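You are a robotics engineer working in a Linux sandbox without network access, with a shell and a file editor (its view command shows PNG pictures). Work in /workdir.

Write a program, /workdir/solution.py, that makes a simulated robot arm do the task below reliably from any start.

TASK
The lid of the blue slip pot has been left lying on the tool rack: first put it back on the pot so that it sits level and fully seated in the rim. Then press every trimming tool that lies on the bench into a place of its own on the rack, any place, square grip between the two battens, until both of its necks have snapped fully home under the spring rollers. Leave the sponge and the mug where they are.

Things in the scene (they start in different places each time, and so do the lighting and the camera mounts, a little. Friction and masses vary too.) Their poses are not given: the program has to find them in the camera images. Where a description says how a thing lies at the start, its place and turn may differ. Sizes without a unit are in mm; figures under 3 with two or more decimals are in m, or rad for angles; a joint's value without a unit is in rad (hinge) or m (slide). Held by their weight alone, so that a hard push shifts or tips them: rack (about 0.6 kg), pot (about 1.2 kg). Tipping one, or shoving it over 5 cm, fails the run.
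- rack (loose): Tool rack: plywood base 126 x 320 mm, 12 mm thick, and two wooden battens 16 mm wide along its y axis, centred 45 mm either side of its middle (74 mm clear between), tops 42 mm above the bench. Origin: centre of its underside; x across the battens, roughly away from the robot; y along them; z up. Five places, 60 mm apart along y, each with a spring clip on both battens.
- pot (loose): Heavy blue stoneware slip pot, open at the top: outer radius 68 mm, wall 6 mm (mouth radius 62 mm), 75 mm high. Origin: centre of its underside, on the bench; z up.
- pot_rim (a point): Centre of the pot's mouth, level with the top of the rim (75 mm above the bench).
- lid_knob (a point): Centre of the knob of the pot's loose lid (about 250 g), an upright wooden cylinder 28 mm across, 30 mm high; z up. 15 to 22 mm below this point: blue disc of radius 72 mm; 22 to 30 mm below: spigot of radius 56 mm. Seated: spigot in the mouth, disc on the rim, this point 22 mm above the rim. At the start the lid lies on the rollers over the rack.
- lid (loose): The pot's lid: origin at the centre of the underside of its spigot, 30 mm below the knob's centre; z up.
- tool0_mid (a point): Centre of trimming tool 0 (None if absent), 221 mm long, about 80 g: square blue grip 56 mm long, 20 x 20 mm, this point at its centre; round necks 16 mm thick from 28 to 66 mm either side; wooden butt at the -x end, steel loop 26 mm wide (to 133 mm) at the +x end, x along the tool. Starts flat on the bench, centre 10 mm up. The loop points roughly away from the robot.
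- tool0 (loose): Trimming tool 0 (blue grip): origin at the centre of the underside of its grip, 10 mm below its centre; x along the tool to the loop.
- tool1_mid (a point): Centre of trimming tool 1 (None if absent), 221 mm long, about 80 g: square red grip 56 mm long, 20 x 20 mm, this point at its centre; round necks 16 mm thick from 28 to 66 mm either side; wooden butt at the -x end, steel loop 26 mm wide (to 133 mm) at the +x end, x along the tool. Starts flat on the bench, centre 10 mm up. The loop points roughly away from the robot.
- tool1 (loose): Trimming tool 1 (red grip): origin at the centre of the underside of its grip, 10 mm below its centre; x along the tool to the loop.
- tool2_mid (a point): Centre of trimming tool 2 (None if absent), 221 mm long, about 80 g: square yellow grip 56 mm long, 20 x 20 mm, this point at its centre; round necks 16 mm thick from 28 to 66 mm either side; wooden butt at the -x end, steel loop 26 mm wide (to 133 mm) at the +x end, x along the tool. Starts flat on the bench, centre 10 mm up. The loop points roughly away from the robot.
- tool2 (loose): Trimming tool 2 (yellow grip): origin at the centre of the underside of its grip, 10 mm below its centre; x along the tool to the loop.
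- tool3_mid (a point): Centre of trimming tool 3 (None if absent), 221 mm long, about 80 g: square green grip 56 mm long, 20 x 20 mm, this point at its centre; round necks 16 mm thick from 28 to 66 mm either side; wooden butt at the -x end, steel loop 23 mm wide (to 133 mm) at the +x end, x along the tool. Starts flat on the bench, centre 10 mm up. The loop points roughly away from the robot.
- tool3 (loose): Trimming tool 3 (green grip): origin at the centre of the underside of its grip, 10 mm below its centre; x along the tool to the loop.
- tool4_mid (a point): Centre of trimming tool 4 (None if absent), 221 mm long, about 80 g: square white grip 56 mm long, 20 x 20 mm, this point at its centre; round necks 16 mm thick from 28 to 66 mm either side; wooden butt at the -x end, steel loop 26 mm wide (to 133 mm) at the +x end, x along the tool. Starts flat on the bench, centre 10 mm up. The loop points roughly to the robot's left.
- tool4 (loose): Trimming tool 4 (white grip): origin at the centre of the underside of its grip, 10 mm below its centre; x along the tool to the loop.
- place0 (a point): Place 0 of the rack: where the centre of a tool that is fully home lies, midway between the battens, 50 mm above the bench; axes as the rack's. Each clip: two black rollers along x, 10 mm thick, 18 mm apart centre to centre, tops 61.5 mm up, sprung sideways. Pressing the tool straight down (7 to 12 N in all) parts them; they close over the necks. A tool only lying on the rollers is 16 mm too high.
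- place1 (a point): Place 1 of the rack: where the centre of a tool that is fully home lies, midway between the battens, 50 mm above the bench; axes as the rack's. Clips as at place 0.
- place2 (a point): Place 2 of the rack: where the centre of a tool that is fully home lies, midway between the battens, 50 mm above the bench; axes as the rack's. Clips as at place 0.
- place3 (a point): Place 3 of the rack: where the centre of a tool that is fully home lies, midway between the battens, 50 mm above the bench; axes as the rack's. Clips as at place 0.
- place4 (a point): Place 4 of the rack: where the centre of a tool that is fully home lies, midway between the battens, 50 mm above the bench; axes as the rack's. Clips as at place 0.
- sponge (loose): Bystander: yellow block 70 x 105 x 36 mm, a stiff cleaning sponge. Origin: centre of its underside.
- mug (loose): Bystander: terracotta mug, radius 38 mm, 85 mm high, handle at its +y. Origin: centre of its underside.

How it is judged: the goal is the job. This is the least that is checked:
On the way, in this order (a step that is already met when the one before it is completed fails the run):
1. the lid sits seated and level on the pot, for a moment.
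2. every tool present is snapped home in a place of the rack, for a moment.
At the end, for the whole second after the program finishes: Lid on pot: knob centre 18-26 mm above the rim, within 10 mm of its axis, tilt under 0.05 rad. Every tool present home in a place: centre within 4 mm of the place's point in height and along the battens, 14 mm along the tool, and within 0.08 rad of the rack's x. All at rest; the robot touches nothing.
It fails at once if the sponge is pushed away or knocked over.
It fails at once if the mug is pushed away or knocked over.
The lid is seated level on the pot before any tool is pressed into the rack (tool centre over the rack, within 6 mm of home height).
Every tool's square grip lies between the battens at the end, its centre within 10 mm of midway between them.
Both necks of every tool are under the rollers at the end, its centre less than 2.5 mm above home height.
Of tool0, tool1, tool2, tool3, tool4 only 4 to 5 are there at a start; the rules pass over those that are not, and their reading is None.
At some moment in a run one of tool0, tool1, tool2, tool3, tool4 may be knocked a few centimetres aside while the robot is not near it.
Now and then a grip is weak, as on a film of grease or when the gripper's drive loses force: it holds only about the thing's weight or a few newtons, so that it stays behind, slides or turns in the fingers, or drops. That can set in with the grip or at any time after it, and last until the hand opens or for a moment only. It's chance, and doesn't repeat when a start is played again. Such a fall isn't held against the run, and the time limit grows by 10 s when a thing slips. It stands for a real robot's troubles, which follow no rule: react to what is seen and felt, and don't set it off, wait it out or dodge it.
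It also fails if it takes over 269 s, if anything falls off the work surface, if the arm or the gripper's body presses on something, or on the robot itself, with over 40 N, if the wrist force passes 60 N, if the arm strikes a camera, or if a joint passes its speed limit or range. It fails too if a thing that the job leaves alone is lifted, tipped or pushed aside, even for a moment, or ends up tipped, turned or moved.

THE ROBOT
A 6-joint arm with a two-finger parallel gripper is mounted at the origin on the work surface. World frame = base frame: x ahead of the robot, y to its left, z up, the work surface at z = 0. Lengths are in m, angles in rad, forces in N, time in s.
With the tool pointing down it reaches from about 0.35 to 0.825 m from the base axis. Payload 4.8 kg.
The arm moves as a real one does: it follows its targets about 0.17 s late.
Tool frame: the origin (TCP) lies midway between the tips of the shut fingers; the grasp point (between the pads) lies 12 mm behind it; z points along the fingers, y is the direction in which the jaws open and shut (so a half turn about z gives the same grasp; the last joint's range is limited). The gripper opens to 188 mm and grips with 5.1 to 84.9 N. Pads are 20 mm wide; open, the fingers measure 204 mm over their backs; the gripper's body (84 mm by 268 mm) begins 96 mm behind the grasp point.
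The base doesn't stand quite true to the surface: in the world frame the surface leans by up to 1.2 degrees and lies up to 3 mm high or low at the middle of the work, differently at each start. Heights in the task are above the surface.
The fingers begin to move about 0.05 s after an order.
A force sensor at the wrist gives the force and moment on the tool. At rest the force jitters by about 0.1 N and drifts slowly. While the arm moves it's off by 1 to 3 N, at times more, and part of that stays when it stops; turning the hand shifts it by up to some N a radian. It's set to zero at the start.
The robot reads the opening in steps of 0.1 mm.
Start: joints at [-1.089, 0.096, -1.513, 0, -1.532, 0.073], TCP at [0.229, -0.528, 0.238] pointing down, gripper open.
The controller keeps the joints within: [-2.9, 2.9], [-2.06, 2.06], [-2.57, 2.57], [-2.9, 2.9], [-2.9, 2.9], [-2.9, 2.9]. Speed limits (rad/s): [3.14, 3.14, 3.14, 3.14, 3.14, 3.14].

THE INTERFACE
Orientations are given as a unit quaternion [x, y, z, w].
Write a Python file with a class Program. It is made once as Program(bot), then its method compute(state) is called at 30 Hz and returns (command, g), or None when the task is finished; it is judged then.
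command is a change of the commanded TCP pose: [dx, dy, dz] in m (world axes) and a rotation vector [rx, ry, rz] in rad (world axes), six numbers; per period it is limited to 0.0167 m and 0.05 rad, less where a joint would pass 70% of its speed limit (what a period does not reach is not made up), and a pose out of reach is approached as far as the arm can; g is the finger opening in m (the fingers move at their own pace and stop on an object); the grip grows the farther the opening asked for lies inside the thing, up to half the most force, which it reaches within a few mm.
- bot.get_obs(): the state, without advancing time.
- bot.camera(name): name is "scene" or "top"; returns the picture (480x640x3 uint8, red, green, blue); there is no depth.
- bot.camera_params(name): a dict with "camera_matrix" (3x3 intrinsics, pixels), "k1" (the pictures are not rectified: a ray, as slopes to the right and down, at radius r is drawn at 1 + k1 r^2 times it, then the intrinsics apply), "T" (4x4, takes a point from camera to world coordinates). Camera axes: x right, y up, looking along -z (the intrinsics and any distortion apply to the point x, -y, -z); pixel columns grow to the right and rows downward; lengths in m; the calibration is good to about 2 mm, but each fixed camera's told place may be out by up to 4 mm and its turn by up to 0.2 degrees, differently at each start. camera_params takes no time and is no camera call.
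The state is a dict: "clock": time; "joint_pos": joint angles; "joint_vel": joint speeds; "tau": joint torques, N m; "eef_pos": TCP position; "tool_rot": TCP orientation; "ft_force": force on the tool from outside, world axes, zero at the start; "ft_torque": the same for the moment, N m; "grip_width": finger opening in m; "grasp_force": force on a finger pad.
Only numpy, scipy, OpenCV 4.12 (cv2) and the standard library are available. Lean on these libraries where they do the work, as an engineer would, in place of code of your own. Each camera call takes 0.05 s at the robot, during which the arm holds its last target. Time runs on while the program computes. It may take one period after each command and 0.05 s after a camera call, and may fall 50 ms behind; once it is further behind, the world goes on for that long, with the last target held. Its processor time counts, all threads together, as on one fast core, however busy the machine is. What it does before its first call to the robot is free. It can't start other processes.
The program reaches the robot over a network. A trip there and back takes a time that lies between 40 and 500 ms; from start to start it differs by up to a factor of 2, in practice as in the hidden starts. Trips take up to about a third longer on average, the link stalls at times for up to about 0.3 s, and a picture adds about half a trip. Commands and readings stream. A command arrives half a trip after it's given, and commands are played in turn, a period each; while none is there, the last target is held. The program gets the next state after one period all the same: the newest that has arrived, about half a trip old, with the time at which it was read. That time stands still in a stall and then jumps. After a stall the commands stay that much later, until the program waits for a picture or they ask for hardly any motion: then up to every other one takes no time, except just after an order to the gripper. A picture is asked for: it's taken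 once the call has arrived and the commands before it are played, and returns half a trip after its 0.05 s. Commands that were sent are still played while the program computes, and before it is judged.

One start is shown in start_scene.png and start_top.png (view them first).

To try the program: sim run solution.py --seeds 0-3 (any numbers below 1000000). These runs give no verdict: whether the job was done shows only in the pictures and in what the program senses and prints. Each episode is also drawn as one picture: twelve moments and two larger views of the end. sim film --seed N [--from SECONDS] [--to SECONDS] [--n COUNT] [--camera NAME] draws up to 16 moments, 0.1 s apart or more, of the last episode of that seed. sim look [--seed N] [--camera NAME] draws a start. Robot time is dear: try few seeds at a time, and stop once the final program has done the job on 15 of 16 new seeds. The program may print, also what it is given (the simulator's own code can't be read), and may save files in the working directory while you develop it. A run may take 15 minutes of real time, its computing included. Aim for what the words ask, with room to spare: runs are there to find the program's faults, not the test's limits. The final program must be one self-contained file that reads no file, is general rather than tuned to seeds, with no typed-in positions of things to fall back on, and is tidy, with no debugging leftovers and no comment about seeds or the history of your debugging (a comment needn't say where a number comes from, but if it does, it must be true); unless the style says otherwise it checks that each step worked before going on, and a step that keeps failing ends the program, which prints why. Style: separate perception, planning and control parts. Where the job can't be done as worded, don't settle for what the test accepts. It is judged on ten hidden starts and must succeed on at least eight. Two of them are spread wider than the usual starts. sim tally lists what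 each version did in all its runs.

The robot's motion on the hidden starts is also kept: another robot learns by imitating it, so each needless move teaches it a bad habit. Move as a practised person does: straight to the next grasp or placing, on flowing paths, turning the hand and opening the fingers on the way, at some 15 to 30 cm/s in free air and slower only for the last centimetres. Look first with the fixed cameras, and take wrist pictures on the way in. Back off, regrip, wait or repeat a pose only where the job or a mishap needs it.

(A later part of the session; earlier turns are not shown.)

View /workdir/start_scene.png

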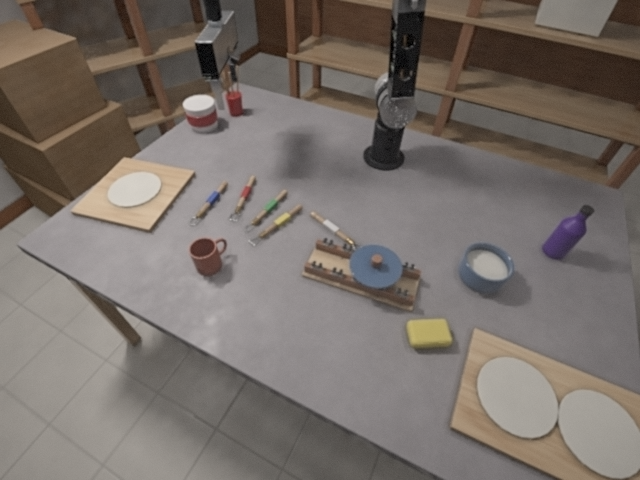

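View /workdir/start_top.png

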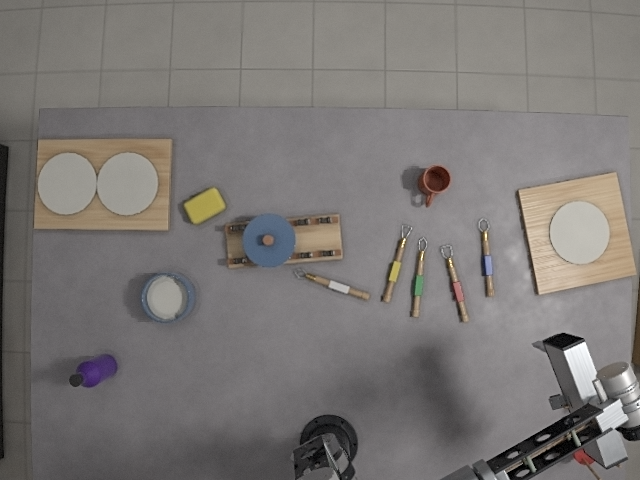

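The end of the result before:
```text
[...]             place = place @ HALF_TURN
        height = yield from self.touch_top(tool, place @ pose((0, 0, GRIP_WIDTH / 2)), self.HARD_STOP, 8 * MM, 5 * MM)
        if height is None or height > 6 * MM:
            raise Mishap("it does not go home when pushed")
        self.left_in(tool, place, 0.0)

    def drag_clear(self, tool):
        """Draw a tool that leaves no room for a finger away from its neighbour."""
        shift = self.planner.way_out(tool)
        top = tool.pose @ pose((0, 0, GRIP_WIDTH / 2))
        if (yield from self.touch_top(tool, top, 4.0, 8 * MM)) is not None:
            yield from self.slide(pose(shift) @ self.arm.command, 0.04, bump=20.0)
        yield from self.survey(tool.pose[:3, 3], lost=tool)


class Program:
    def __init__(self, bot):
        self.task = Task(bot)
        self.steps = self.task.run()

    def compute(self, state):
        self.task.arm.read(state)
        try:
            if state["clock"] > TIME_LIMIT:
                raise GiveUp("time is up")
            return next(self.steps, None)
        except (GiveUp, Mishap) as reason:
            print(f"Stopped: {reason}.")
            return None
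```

```bash
cd /workdir && sed -n 1,700p solution.py
```

```bash
cd /workdir && sed -n 700,1400p solution.py
```

```bash
cd /workdir && sim tally; cat mkdev.py ed.py; ls
```

```text
"""Put the lid back on the slip pot, then snap every trimming tool into the rack.

Perception  fits solid models to the two fixed cameras and keeps the things, the
            bench and the cameras' own errors in one Kalman filter.
Planning    chooses the next job, the grasp, the place and the height of each move.
Control     streams smooth moves and force-guarded descents to the arm.
Task        ties the three together, checks each step and recovers from mishaps.
"""
from collections import Counter, namedtuple

import cv2
import numpy as np
from scipy.ndimage import maximum_filter
from scipy.spatial import cKDTree
from scipy.spatial.transform import Rotation

cv2.setNumThreads(1)

MM = 1e-3
FREE = np.inf
PERIOD = 1 / 30
TIME_LIMIT = 262.0


class Mishap(Exception):
    """A step went wrong; the job can be taken up again after a fresh look."""


class GiveUp(Exception):
    """The job cannot be finished."""


# ================================================================== geometry

def pose(position=(0, 0, 0), rotvec=(0, 0, 0)):
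    """Homogeneous transform; stacked arguments give a stack of transforms."""
    position, rotvec = np.broadcast_arrays(np.array(position, float), np.array(rotvec, float))
    T = np.zeros(position.shape[:-1] + (4, 4))
    T[..., :3, :3] = Rotation.from_rotvec(rotvec.reshape(-1, 3).copy()).as_matrix().reshape(rotvec.shape + (3,))
    T[..., :3, 3] = position
    T[..., 3, 3] = 1
    return T


def flat_pose(x, y, z, yaw=0.0):
    x, y, z, yaw = np.broadcast_arrays(x, y, z, yaw)
    return pose(np.stack([x, y, z], -1), np.stack([0 * yaw, 0 * yaw, yaw], -1))


HALF_TURN = flat_pose(0, 0, 0, np.pi)


def nudge(T, twist):
    """T moved by a small shift and turn given in its own axes."""
    return T @ pose(twist[..., :3], twist[..., 3:])


def raised(T, height):
    return pose((0, 0, height)) @ T


def between(a, b):
    return np.linalg.inv(a) @ b


def coordinates(T):
    """x, y, z, roll, pitch, yaw."""
    return np.r_[T[:3, 3], Rotation.from_matrix(T[:3, :3]).as_euler("xyz")]


def transform(T, points):
    return points @ np.swapaxes(T[..., :3, :3], -1, -2) + T[..., None, :3, 3]


def heading(T):
    return np.arctan2(T[1, 0], T[0, 0])


def tilt(T):
    return np.arccos(min(T[2, 2], 1.0))


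def wrap(angle):
    return (angle + np.pi) % (2 * np.pi) - np.pi


def ramp(value, low, high):
    return np.clip((value - low) / (high - low), 0, 1)


def spread(x, y, z, roll, pitch, yaw):
    """Six standard deviations, given in mm and rad."""
    return np.array([x * MM, y * MM, z * MM, roll, pitch, yaw])


def grid(xs, ys, zs):
    """All combinations of coordinates given in mm."""
    return np.stack(np.meshgrid(xs, ys, zs), -1).reshape(-1, 3) * MM


def ring(radius, z, count=24):
    angles = np.linspace(0, 2 * np.pi, count, endpoint=False)
    return np.c_[radius * np.cos(angles), radius * np.sin(angles), np.full(count, z)] * MM


# ==================================================================== models

# A material against the grey bench: its hue as log(R/B) and log(G/sqrt(RB)), how much it counts
# as lighter at an edge, and the error of hue that is allowed.
MATERIALS = {
    "blue": (-0.50, -0.10, 0, 0.20), "red": (0.55, -0.25, 0, 0.15), "yellow": (0.50, 0.18, 0, 0.15),
    "green": (-0.05, 0.28, 0, 0.50), "white": (0, 0, 0.2, 0), "grey": (0, 0, 0, 0),
    "wood": (0.28, 0.02, 0, 0.20), "brass": (0.38, 0.06, 0, 0.12), "glaze": (-0.24, 0, 0, 0.20),
    "terracotta": (0.60, -0.13, 0, 0.10),
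}

Part = namedtuple("Part", "vertices material fitted")      # a convex solid
Patch = namedtuple("Patch", "points material wanted floor")  # colour expected (or not) at points
Model = namedtuple("Model", "parts patches rest_height")
Solid = namedtuple("Solid", "vertices part level")         # a part in the world

TOOL_COLOURS = ("blue", "red", "yellow", "green", "white")
GRIP_WIDTH = 20 * MM
KNOB_WIDTH = 28 * MM
PLACES = np.arange(-2, 3) * 60 * MM
HOME_HEIGHT = 50 * MM
ON_ROLLERS = 16 * MM                # above home
LID_ON_RACK = 91.5 * MM             # heights of the knob's centre
LID_SEATED = 97 * MM
SPIGOT_DEPTH = 8 * MM
FINGER_THICKNESS = 10 * MM


def box(xs, ys, zs, material, fitted=True):
    return Part(grid(xs, ys, zs), material, fitted)


def drum(radius, zs, material, fitted=True):
    return Part(np.vstack([ring(radius, z, 48) for z in zs]), material, fitted)


def rod(radius, xs, material, fitted=True):
    return Part(np.vstack([ring(radius, x, 12) for x in xs])[:, [2, 0, 1]], material, fitted)


def tool_model(colour):
    return Model(
        [box((-28, 28), (-10, 10), (-10, 10), colour),
         rod(8, (-67, -28), "wood"), rod(8, (28, 69), "wood"), rod(9.5, (-88, -67), "wood"),
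         rod(6.5, (69, 96), "brass"), box((96, 133), (-13, 13), (-2, 2), "grey", False)],
        [Patch(grid((-23, -11, 0, 11, 23), (-3, 3), 0), colour, True, 0),
         Patch(grid((-36, -46, -57, -68, -79), (-2, 2), 0), "wood", True, 0),
         Patch(grid((36, 47, 58, 69, 80), (-2, 2), 0), "wood", True, 0),
         Patch(grid((-38, 38), (-2, 2), 0), colour, False, 0.5),
         Patch(grid((-80, -68, 68, 80), (-24, 24), 0), "wood", False, 0.3)],
        10 * MM)


LID = Model(
    [drum(72, (-22, -15), "glaze"), drum(14, (-15, 15), "wood"), drum(56, (-30, -22), "glaze", False)],
    [Patch(np.vstack([ring(40, -15, 12), ring(65, -15)]), "glaze", True, 0),
     Patch(np.vstack([ring(7, 12, 6), ring(4, -5, 3)]), "wood", True, 0),
     Patch(ring(80, -18), "glaze", False, 0.3)],
    30 * MM)

POT = Model(
    [Part(np.vstack([ring(58, 0, 48), ring(68, 16, 48), ring(68, 75, 48)]), "glaze", True)],
    [Patch(ring(64, 70, 32), "glaze", True, 0),
     Patch(ring(35, 70, 12), "grey", True, 0),
     Patch(ring(84, 60), "glaze", False, 0.3)],
    0.0)

RACK = Model(
    [box((-63, 63), (-160, 160), (0, 12), "wood")]
    + [box((x - 8, x + 8), (-160, 160), (12, 42), "wood") for x in (-45, 45)]
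    + [box((x - 7, x + 7), (y + side * 6, y + side * 17), (42, 61.5), "grey", False)
       for x in (-45, 45) for y in PLACES / MM for side in (-1, 1)],
    [Patch(grid((-57, -20, 20, 57), (side * 150, side * 90), 12), "wood", True, 0) for side in (-1, 1)]
    + [Patch(grid((-50, -20, 20, 50), (-172, 172), 12), "wood", False, 0.1),
       Patch(grid((-73, 73), (-150, -120, -90, 90, 120, 150), 12), "wood", False, 0.1)],
    0.0)

# The bystanders are only avoided, so plain drums will do.
MUG = Model([drum(60, (0, 85), "terracotta", False)],
            [Patch(np.vstack([ring(14, 50, 8), ring(28, 50, 16)]), "terracotta", True, 0)], 0.0)
SPONGE = Model([drum(64, (0, 36), "yellow", False)],
               [Patch(np.vstack([ring(14, 36, 8), ring(32, 36, 16)]), "yellow", True, 0)], 0.0)


def hand_model(opening):
    """The gripper, in a frame at the fingertips with z up and the jaws along y."""
    inner, outer = opening / 2 / MM, (opening / 2 + FINGER_THICKNESS) / MM
    fingers = [box((-11, 11), (side * inner, side * outer), (0, 108), "grey", False) for side in (-1, 1)]
    return Model(fingers + [box((-42, 42), (-134, 134), (108, 210), "grey", False)], [], 0.0)


class Body:
    """Anything with a pose: a thing, the bench, a camera or the hand."""

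    def __init__(self, name, T, model=None):
        self.name, self.pose, self.model = name, T, model

    def solids(self):
        return [Solid(transform(self.pose, part.vertices), part, self.pose[2, 3] + part.vertices[:, 2].mean())
                for part in self.model.parts]


# ================================================================ perception

class Camera(Body):
    def __init__(self, name, params):
        super().__init__(name, np.array(params["T"], float))
        self.matrix, self.k1 = np.array(params["camera_matrix"], float), params["k1"]

    def project(self, points):
        local = (points - self.pose[:3, 3]) @ self.pose[:3, :3]
        x, y = -local[..., 0] / local[..., 2], local[..., 1] / local[..., 2]
        scale = 1 + self.k1 * (x * x + y * y)
        K = self.matrix
        return np.stack([K[0, 0] * x * scale + K[0, 2], K[1, 1] * y * scale + K[1, 2]], -1)

    def cast(self, pixels, plane):
        """Where the rays through the pixels meet the xy plane of a pose, in its axes."""
        slopes = cv2.undistortPoints(np.reshape(pixels, (-1, 1, 2)).astype(float), self.matrix,
                                     np.array([self.k1, 0, 0, 0]))[:, 0]
        eye = between(plane, self.pose)
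        rays = np.c_[slopes[:, 0], -slopes[:, 1], -np.ones(len(slopes))] @ eye[:3, :3].T
        return eye[:3, 3] - rays * eye[2, 3] / rays[:, 2:]


def tones(colours):
    """Two hue measures and the relative brightness of samples (red, green, blue, surroundings)."""
    red, green, blue, around = np.moveaxis(np.log(colours + 0.1), -1, 0)
    return red - blue, green - (red + blue) / 2, green - around


def likeness(colours, material):
    """How much samples look like a material, 0 to 1."""
    u, v, brightness = tones(colours)
    if material in ("white", "grey"):
        neutral = ramp(np.hypot(u, 1.5 * v), 0.25, 0.12)
        return neutral if material == "grey" else neutral * ramp(brightness, -0.04, 0.14)
    mu, mv, _, tolerance = MATERIALS[material]
    size = mu * mu + mv * mv
    along, across = (u * mu + v * mv) / size, (v * mu - u * mv) / size
    return ramp(along, 0.2, 0.75) * ramp(np.abs(across) / np.maximum(along, 0.1), 1.6 * tolerance, 0.6 * tolerance)


def rarity(normals):
    """Weights that give the few ends of a long outline as much say as its sides."""
    return 1 / (np.mean((normals @ normals.T) ** 8, axis=1) + 0.03)


class View:
    """One picture, white-balanced on the bench, and where the hand was in it."""
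    CELL = 4 * MM

    def __init__(self, camera, image, hand):
        self.camera, self.hand = camera, hand
        self.image = image.astype(np.float32)
        bench = self.sample(camera.project(grid(np.arange(250, 800, 25), np.arange(-450, 450, 25), 0)))
        balanced = cv2.transform(self.image, np.diag(1 / np.median(bench, axis=0)))
        self.image = cv2.merge([balanced, cv2.blur(balanced[..., 1], (21, 21))])
        self.covered = np.zeros(image.shape[:2], np.float32)
        for solid in hand.solids():
            cv2.fillConvexPoly(self.covered, cv2.convexHull(np.rint(camera.project(solid.vertices)).astype(np.int32)), 1)

    def sample(self, pixels, image=None):
        where = pixels.reshape(len(pixels), -1, 2).astype(np.float32)
        values = cv2.remap(self.image if image is None else image, where, None,
                           cv2.INTER_LINEAR, borderMode=cv2.BORDER_REPLICATE)
        return values.reshape(pixels.shape[:-1] + (-1,))

    def share(self, patch, poses):
        """How much of a patch has its colour at each pose; what the hand covers counts a little."""
        pixels = self.camera.project(transform(poses, patch.points))
        covered = self.sample(pixels, self.covered)[..., 0]
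        return np.mean((1 - covered) * likeness(self.sample(pixels), patch.material) + 0.3 * covered, axis=-1)

    def score(self, model, poses):
        """How well the picture's colours agree with the model at each pose, 0 to 1."""
        total = 1.0
        for patch in model.patches:
            share = self.share(patch, poses)
            total = total * (patch.floor + (1 - patch.floor) * (share if patch.wanted else 1 - share))
        return np.sqrt(total)

    def forwardness(self, T):
        """Positive if a tool at this pose has its brass ferrule, which is yellower and longer
        than the butt, at +x."""
        u, v, _ = tones(self.sample(self.camera.project(transform(T, grid((-97, -93, -83, -77, 77, 83, 93, 97), 0, 0)))))
        return np.mean(u[6:] - u[:2]) + 4 * np.mean(v[4:6] - v[2:4])

    def chart(self, material, plane, window, height):
        """A grid of cells at a height over a plane, and how much each looks like a material."""
        xs, ys = (np.arange(low, high, self.CELL) for low, high in window)
        cells = np.stack(np.meshgrid(xs, ys, [height], indexing="ij"), -1)[:, :, 0]
        return cells, likeness(self.sample(self.camera.project(transform(plane, cells))), material)

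    def spots(self, model, plane, window, count=40):
        """Likely places of a model's origin: peaks of its first patch, swept through all turns."""
        patch, step = model.patches[0], self.CELL
        cells, colour = self.chart(patch.material, plane, window, patch.points[:, 2].mean())
        swept = transform(flat_pose(0, 0, 0, np.linspace(0, np.pi, 24)), patch.points).reshape(-1, 3)
        reach = int(np.abs(swept[:, :2]).max() / step) + 1
        kernel = np.histogram2d(swept[:, 0], swept[:, 1], (np.arange(-reach, reach + 2) - 0.5) * step)[0]
        response = cv2.filter2D(colour, -1, kernel / kernel.sum())
        response += 0.02 * cv2.GaussianBlur(response, (0, 0), 4)       # one peak to a plateau
        peaks = (response == maximum_filter(response, 5)) & (response > 0.05)
        return cells[peaks][np.argsort(-response[peaks])[:count], :2]

    def outline(self, body, others):
        """Points on the body's visible colour boundaries: own position, pixel, outward normal
        and the direction in which the colour changes there."""
        zoom, eye = 3, self.camera.pose[:3, 3]
        own = body.solids()
        solids = own + [solid for other in others + [self.hand] for solid in other.solids()]
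        order = np.argsort([solid.level - 0.1 * np.linalg.norm(solid.vertices.mean(0) - eye) for solid in solids])
        pixels = [self.camera.project(solid.vertices) for solid in solids]
        hulls = [cv2.convexHull(p.astype(np.float32), returnPoints=False)[:, 0] for p in pixels]

        own_pixels = np.vstack(pixels[:len(own)])
        corner = own_pixels.min(0) - 8
        canvas = np.zeros((zoom * (own_pixels.max(0) + 8 - corner))[::-1].astype(int), np.uint8)
        for layer, i in enumerate(order, 1):
            cv2.fillConvexPoly(canvas, np.rint((pixels[i][hulls[i]] - corner) * zoom).astype(np.int32), layer)
        layers = np.argsort(order) + 1
        colours = np.array([(0, 0, 0)] + [MATERIALS[solids[i].part.material][:3] for i in order])

        def layer_at(p):
            column, row = np.rint((p - corner) * zoom).astype(int).T
            return canvas[row, column]

        found = []
        for part, p, hull, layer in zip(body.model.parts, pixels, hulls, layers):
            if not part.fitted:
                continue
            loop = np.r_[hull, hull[0]]
            sides = np.diff(p[loop], axis=0)
            lengths = np.linalg.norm(sides, axis=1)
            run = np.r_[0, np.cumsum(lengths)]
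            stations = np.arange(0.5, run[-1], max(1.2, run[-1] / 130))
            side = np.searchsorted(run, stations) - 1
            share = ((stations - run[side]) / lengths[side])[:, None]
            points = part.vertices[loop[side]] * (1 - share) + part.vertices[loop[side + 1]] * share
            at = self.camera.project(transform(body.pose, points))
            normals = sides[side][:, ::-1] * (1, -1) / lengths[side, None]
< truncated lines 348-402 >
...** 2

    def spin(self, body, angle):
        """Turn the axes of a round body about its z."""
        turn, slots = flat_pose(0, 0, 0, angle), self.slots(body)
        change = np.eye(len(self.covariance))
        change[np.ix_(slots, slots)] = np.kron(np.eye(2), turn[:3, :3].T)
        body.pose, self.covariance = body.pose @ turn, change @ self.covariance @ change.T

    def save(self):
        return [body.pose for body in self.bodies], self.covariance.copy()

    def restore(self, saved):
        for body, T in zip(self.bodies, saved[0]):
            body.pose = T
        self.covariance = saved[1].copy()

    def gain(self, slots, information):
        P = self.covariance
        return P[:, slots] @ np.linalg.inv(np.eye(len(slots)) + information @ P[np.ix_(slots, slots)])

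    def move(self, errors):
        poses = nudge(np.array([body.pose for body in self.bodies]), errors.reshape(-1, 6))
        for body, T in zip(self.bodies, poses):
            body.pose = T

    def shrink(self, slots, information):
        P = self.covariance - self.gain(slots, information) @ information @ self.covariance[slots]
        self.covariance = (P + P.T) / 2

    def relate(self, a, b, wanted, sigma):
        """Take in that b's coordinates in a's frame are `wanted`, within sigma."""
        T = between(a.pose, b.pose)
        R, lever = T[:3, :3], np.cross(np.eye(3), T[:3, 3])
        zero = np.zeros((3, 3))
        jacobian = np.block([[-np.eye(3), lever, R, zero], [zero, -R.T, zero, np.eye(3)]]) / sigma[:, None]
        slots, information = self.slots(a, b), jacobian.T @ jacobian
        self.move(self.gain(slots, information) @ jacobian.T @ (wrap(wanted - coordinates(T)) / sigma))
        self.shrink(slots, information)


class Sighting:
    """A body's outline matched to one view, as a linear measurement of body and camera."""
    EDGE_NOISE, SHIFT_BIAS, SWELL_BIAS, STRETCH_BIAS = 0.7, 0.22, 0.4, 0.2     # pixels
    LEAST_SIZE = 12

    def __init__(self, view, body, others, reach):
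        points, at, normals, change = view.outline(body, others)
        self.camera, self.size = view.camera, len(points)
        if self.size == 0:
            return
        self.offsets, self.trust = view.edge_offsets(at, normals, change, reach)
        world = transform(body.pose, points)
        moved = view.camera.project(world[:, None] + MM * np.eye(3)) - at[:, None]
        gradient = np.einsum("nkp,np->nk", moved, normals) / MM
        of_body, of_camera = gradient @ body.pose[:3, :3], -gradient @ self.camera.pose[:3, :3]
        in_camera = transform(np.linalg.inv(self.camera.pose), world)
        self.jacobian = np.c_[of_body, np.cross(points, of_body), of_camera, np.cross(in_camera, of_camera)]
        (nx, ny), (px, py) = normals.T, ((at - at.mean(0)) / (np.ptp(at, axis=0).max() / 2 + 1)).T
        self.biases = np.c_[self.SHIFT_BIAS * normals, np.full(self.size, self.SWELL_BIAS),
                            self.STRETCH_BIAS * np.c_[nx * px, ny * py, nx * py + ny * px]]
        self.rarity, self.weights, self.misses = rarity(normals), self.trust, self.offsets

    def precision(self):
        """The Jacobian's transpose times the inverse noise, with the shared biases taken out."""
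        w = self.weights / self.EDGE_NOISE ** 2
        J, B = self.jacobian.T * w, self.biases.T * w
        self.bias_gain = np.linalg.solve(np.eye(len(B)) + B @ self.biases, B)
        return J - J @ self.biases @ self.bias_gain

    def reweigh(self, errors):
        misses = self.offsets - self.jacobian @ errors
        self.misses = misses - self.biases @ np.clip(self.bias_gain @ misses, -2, 2)
        self.weights = self.trust / (1 + (self.misses / 0.6) ** 2)

    def support(self):
        return np.average(self.trust * (np.abs(self.misses) < 0.9), weights=self.rarity)


class Scene:
    """What is known of the bench and the things on it."""
    WORKSPACE = ((0.1, 0.95), (-0.75, 0.75))
    SEEN = 0.45         # least colour score of a thing that is there
    CLEAR = 0.6         # the same, for a thing in plain view
    GLIMPSED = 0.28     # the same, where the fingers may cover or shade it
    SUPPORTED = 0.5     # least share of a fitted outline that must lie on edges

    def __init__(self, bot):
        self.filter = Filter()
        self.random = np.random.default_rng(0)
        self.cameras = {name: Camera(name, bot.camera_params(name)) for name in ("top", "scene")}
        for camera in self.cameras.values():
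            self.filter.reset(camera, spread(2.3, 2.3, 2.3, 0.002, 0.002, 0.002))
        self.bench = Body("bench", pose((0.55, 0, 0)))
        self.filter.reset(self.bench, spread(0, 0, 1.8, 0.01, 0.01, 0))
        self.things, self.tools = [], []
        self.lid = self.pot = self.rack = None

    # -------------------------------------------------------------- queries

    def level(self, height):
        """The plane at a height above the bench, with its origin near the robot's base."""
        return self.bench.pose @ pose((-self.bench.pose[0, 3], 0, height))

    def lies_flat(self, body, within=2 * MM):
        T = between(self.bench.pose, body.pose)
        return T[2, 3] < body.model.rest_height + within and tilt(T) < 0.06

    def neighbours(self, body):
        return [thing for thing in self.things
                if thing is not body and np.linalg.norm(thing.pose[:3, 3] - body.pose[:3, 3]) < 0.3]

    def seat(self):
        return self.pot.pose @ pose((0, 0, LID_SEATED))

    def place(self, index):
        return self.rack.pose @ pose((0, PLACES[index], HOME_HEIGHT))

    def lid_seated(self):
        """A spigot that stands on the rim lifts that side by its whole depth."""
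        T = between(self.seat(), self.lid.pose)
        return np.hypot(*T[:2, 3]) < 9 * MM and abs(T[2, 3]) + 59 * MM * tilt(T) < 0.65 * SPIGOT_DEPTH

    def groove(self, tool):
        """The place in whose clips the tool lies, home or not; else None."""
        for index in range(len(PLACES)):
            x, y, z, _, _, yaw = coordinates(between(self.place(index), tool.pose))
            if abs(x) < 11 * MM and abs(y) < 5 * MM and -6 * MM < z < 21 * MM and abs(np.sin(yaw)) < 0.08:
                return index
        return None

    def home(self, tool):
        index = self.groove(tool)
        if index is None:
            return False
        T = between(self.place(index), tool.pose)
        return T[2, 3] < 4.5 * MM and abs(T[2, 0]) < 0.09

    def over_its_place(self, body):
        if body is self.lid:
            return np.linalg.norm(between(self.seat(), body.pose)[:3, 3]) < 8 * MM
        return self.groove(body) is not None

    def placed(self, body):
        return self.lid_seated() if body is self.lid else self.home(body)

    # ------------------------------------------------------------ searching

    def climb(self, model, views, start, sigma, rounds=5):
        """Cross-entropy search for the pose with the best colours, from a start pose."""
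        twists = self.random.normal(size=(600, 6)) * sigma
        twists[0] = 0
        for _ in range(rounds):
            poses = nudge(start, twists)
            scores = np.mean([view.score(model, poses) for view in views], axis=0)
            elite = twists[np.argsort(-scores)[:16]]
            mean = elite.mean(0)
            twists = np.vstack([elite, mean + self.random.normal(size=(120, 16)) @ (elite - mean) * 0.33])
        return nudge(start, mean), scores.max()

    def scan(self, model, view, height, yaws=(0.0,), near=None, within=0.0):
        """The best level pose of a model at a height, and its score: anywhere on the bench, or
        within a distance of a pose and the closer to it the better."""
        plane = self.level(height)
        window = self.WORKSPACE if near is None else near[:2, 3:] + (-within, within)
        spots = view.spots(model, plane, window)
        if len(spots) == 0:
            return plane, 0.0
        poses = plane @ flat_pose(spots[:, :1], spots[:, 1:], 0, np.array(yaws)).reshape(-1, 4, 4)
        scores = view.score(model, poses)
        if near is not None:
            scores = scores / (1 + (np.linalg.norm(poses[:, :2, 3] - near[:2, 3], axis=1) / 0.3) ** 2)
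        sigma = spread(4, 4, 0, 0, 0, 0.05 * (len(yaws) > 1))
        return self.climb(model, [view], poses[np.argmax(scores)], sigma, rounds=3)

    def scan_either(self, model, top, side, *where):
        """Scan the top view, and the other too if glare or the arm spoils it. Returns the pose,
        the score and the view."""
        found = (*self.scan(model, top, *where), top)
        if found[1] < self.CLEAR:
            found = max(found, (*self.scan(model, side, *where), side), key=lambda result: result[1])
        return found

    def fit(self, body, views, reach=2, rounds=2):
        """Update the filter with the body's outline; returns the share of it found in the views."""
        kalman, saved = self.filter, self.filter.save()
        others = self.neighbours(body)
        slots = kalman.slots(body, *self.cameras.values())
        errors = np.zeros(len(kalman.covariance))
        for turn in range(rounds):
            sightings = [Sighting(view, body, others, min(reach, 2) if turn else reach) for view in views]
            sightings = [sighting for sighting in sightings if sighting.size >= Sighting.LEAST_SIZE]
            if not sightings:
                kalman.restore(saved)
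                return 0.0
            start = errors
            for _ in range(4):
                information, pull = np.zeros((len(slots),) * 2), np.zeros(len(slots))
                for sighting in sightings:
                    used = kalman.slots(body, sighting.camera)
                    rows = np.flatnonzero(np.isin(slots, used))
                    precision = sighting.precision()
                    information[np.ix_(rows, rows)] += precision @ sighting.jacobian
                    pull[rows] += precision @ (sighting.offsets + sighting.jacobian @ start[used])
                errors = kalman.gain(slots, information) @ pull
                for sighting in sightings:
                    sighting.reweigh((errors - start)[kalman.slots(body, sighting.camera)])
            kalman.restore(saved)
            kalman.move(errors)
        kalman.shrink(slots, information)
        return np.average([s.support() for s in sightings], weights=[s.size for s in sightings])

    def refit(self, body, views, sigma, start=None, reach=2, rounds=2):
        """Fit a body that may have moved by sigma; nothing changes unless the outline is found."""
        saved = self.filter.save()
        if start is not None:
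            body.pose = start
        self.filter.loosen(body, sigma)
        if self.fit(body, views, reach, rounds) >= self.SUPPORTED:
            return True
        self.filter.restore(saved)
        return False

    def rest(self, body, height, slack=0.3):
        """Take in that the body lies level at a height above the bench, within slack mm."""
        self.filter.relate(self.bench, body, np.array([0, 0, height, 0, 0, 0]),
                           spread(FREE, FREE, slack, slack / 100, slack / 100, FREE))

    def add(self, name, model, found, height, slack=0.3):
        T, score = found[:2]
        if score < self.SEEN:
            return None
        body = Body(name, T, model)
        self.things.append(body)
        self.filter.reset(body, spread(30, 30, 30, 0.1, 0.1, 0.1 if model is not LID else 0))
        self.rest(body, height, slack)
        return body

    def discover(self, top, side):
        """Find everything in the first two views, and from them the lie of the bench."""
        self.lid = self.add("lid", LID, self.scan_either(LID, top, side, LID_ON_RACK), LID_ON_RACK, slack=1.0)
        self.pot = self.add("pot", POT, self.scan_either(POT, top, side, 0), 0)
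        if self.lid is None or self.pot is None:
            raise GiveUp("the lid or the pot is not to be seen")
        turns = self.lid.pose @ flat_pose(0, 0, -LID_ON_RACK, np.radians(np.arange(-88, 90, 4)))
        poses = (turns[:, None] @ pose(grid(np.arange(-24, 25, 8), np.arange(-128, 129, 8), 0))).reshape(-1, 4, 4)
        best = poses[np.argmax(top.score(RACK, poses))]
        self.rack = self.add("rack", RACK, self.climb(RACK, [top], best, spread(4, 4, 0, 0, 0, 0.03)), 0)
        if self.rack is None:
            raise GiveUp("the rack is not to be seen under the lid")
        self.add("mug", MUG, self.scan(MUG, top, 0), 0)
        self.add("sponge", SPONGE, self.scan(SPONGE, top, 0), 0)
        candidates = self.new_tools(top, self.SEEN)
        for body in (self.rack, self.lid, self.pot):
            self.fit(body, [top, side], reach=5)
        self.confirm(candidates, [top, side])
        self.add_boards(top)

    def add_boards(self, top, thickness=18 * MM):
        """Broad pieces of wood on the bench, other than the rack, are kept clear of."""
        cells, wood = top.chart("wood", self.level(0), self.WORKSPACE, thickness)
        mask = (wood > 0.6).astype(np.uint8)
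        mask = cv2.morphologyEx(mask, cv2.MORPH_OPEN, cv2.getStructuringElement(cv2.MORPH_ELLIPSE, (9, 9)))
        for contour in cv2.findContours(mask, cv2.RETR_EXTERNAL, cv2.CHAIN_APPROX_SIMPLE)[0]:
            columns, rows = cv2.convexHull(contour)[:, 0].T
            corners = cells[rows, columns]
            centre = corners.mean(0) * (1, 1, 0)
            T = self.level(0) @ pose(centre)
            if np.linalg.norm(T[:3, 3] - self.rack.pose[:3, 3]) > 0.22:
                slab = Part(np.vstack([corners - centre, (corners - centre) * (1, 1, 0)]), "wood", False)
                self.things.append(Body("board", T, Model([slab], [], 0.0)))

    def new_tools(self, top, least_score):
        """Candidates on the bench for the tools that are not known yet."""
        candidates = []
        for colour in TOOL_COLOURS:
            name, model = colour + " tool", tool_model(colour)
            if all(tool.name != name for tool in self.tools):
                yaws = np.radians(np.arange(-85, 90, 5) + (90 if colour == "white" else 0))
                found = self.scan(model, top, model.rest_height, yaws)
                if found[1] >= least_score:
                    candidates.append(self.add(name, model, found, model.rest_height))
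        return candidates

    def confirm(self, candidates, views):
        for tool in candidates:
            if self.refit(tool, views, np.zeros(6), reach=4):
                self.tools.append(tool)
            else:
                self.things.remove(tool)

    # ------------------------------------------------------------- tracking

    def shows(self, view, body):
        return view.share(body.model.patches[0], body.pose[None])[0] > 0.12

    def hidden(self, view, body):
        """Whether known things cover most of the body's outline."""
        return len(view.outline(body, self.neighbours(body))[0]) < 3 * Sighting.LEAST_SIZE
```

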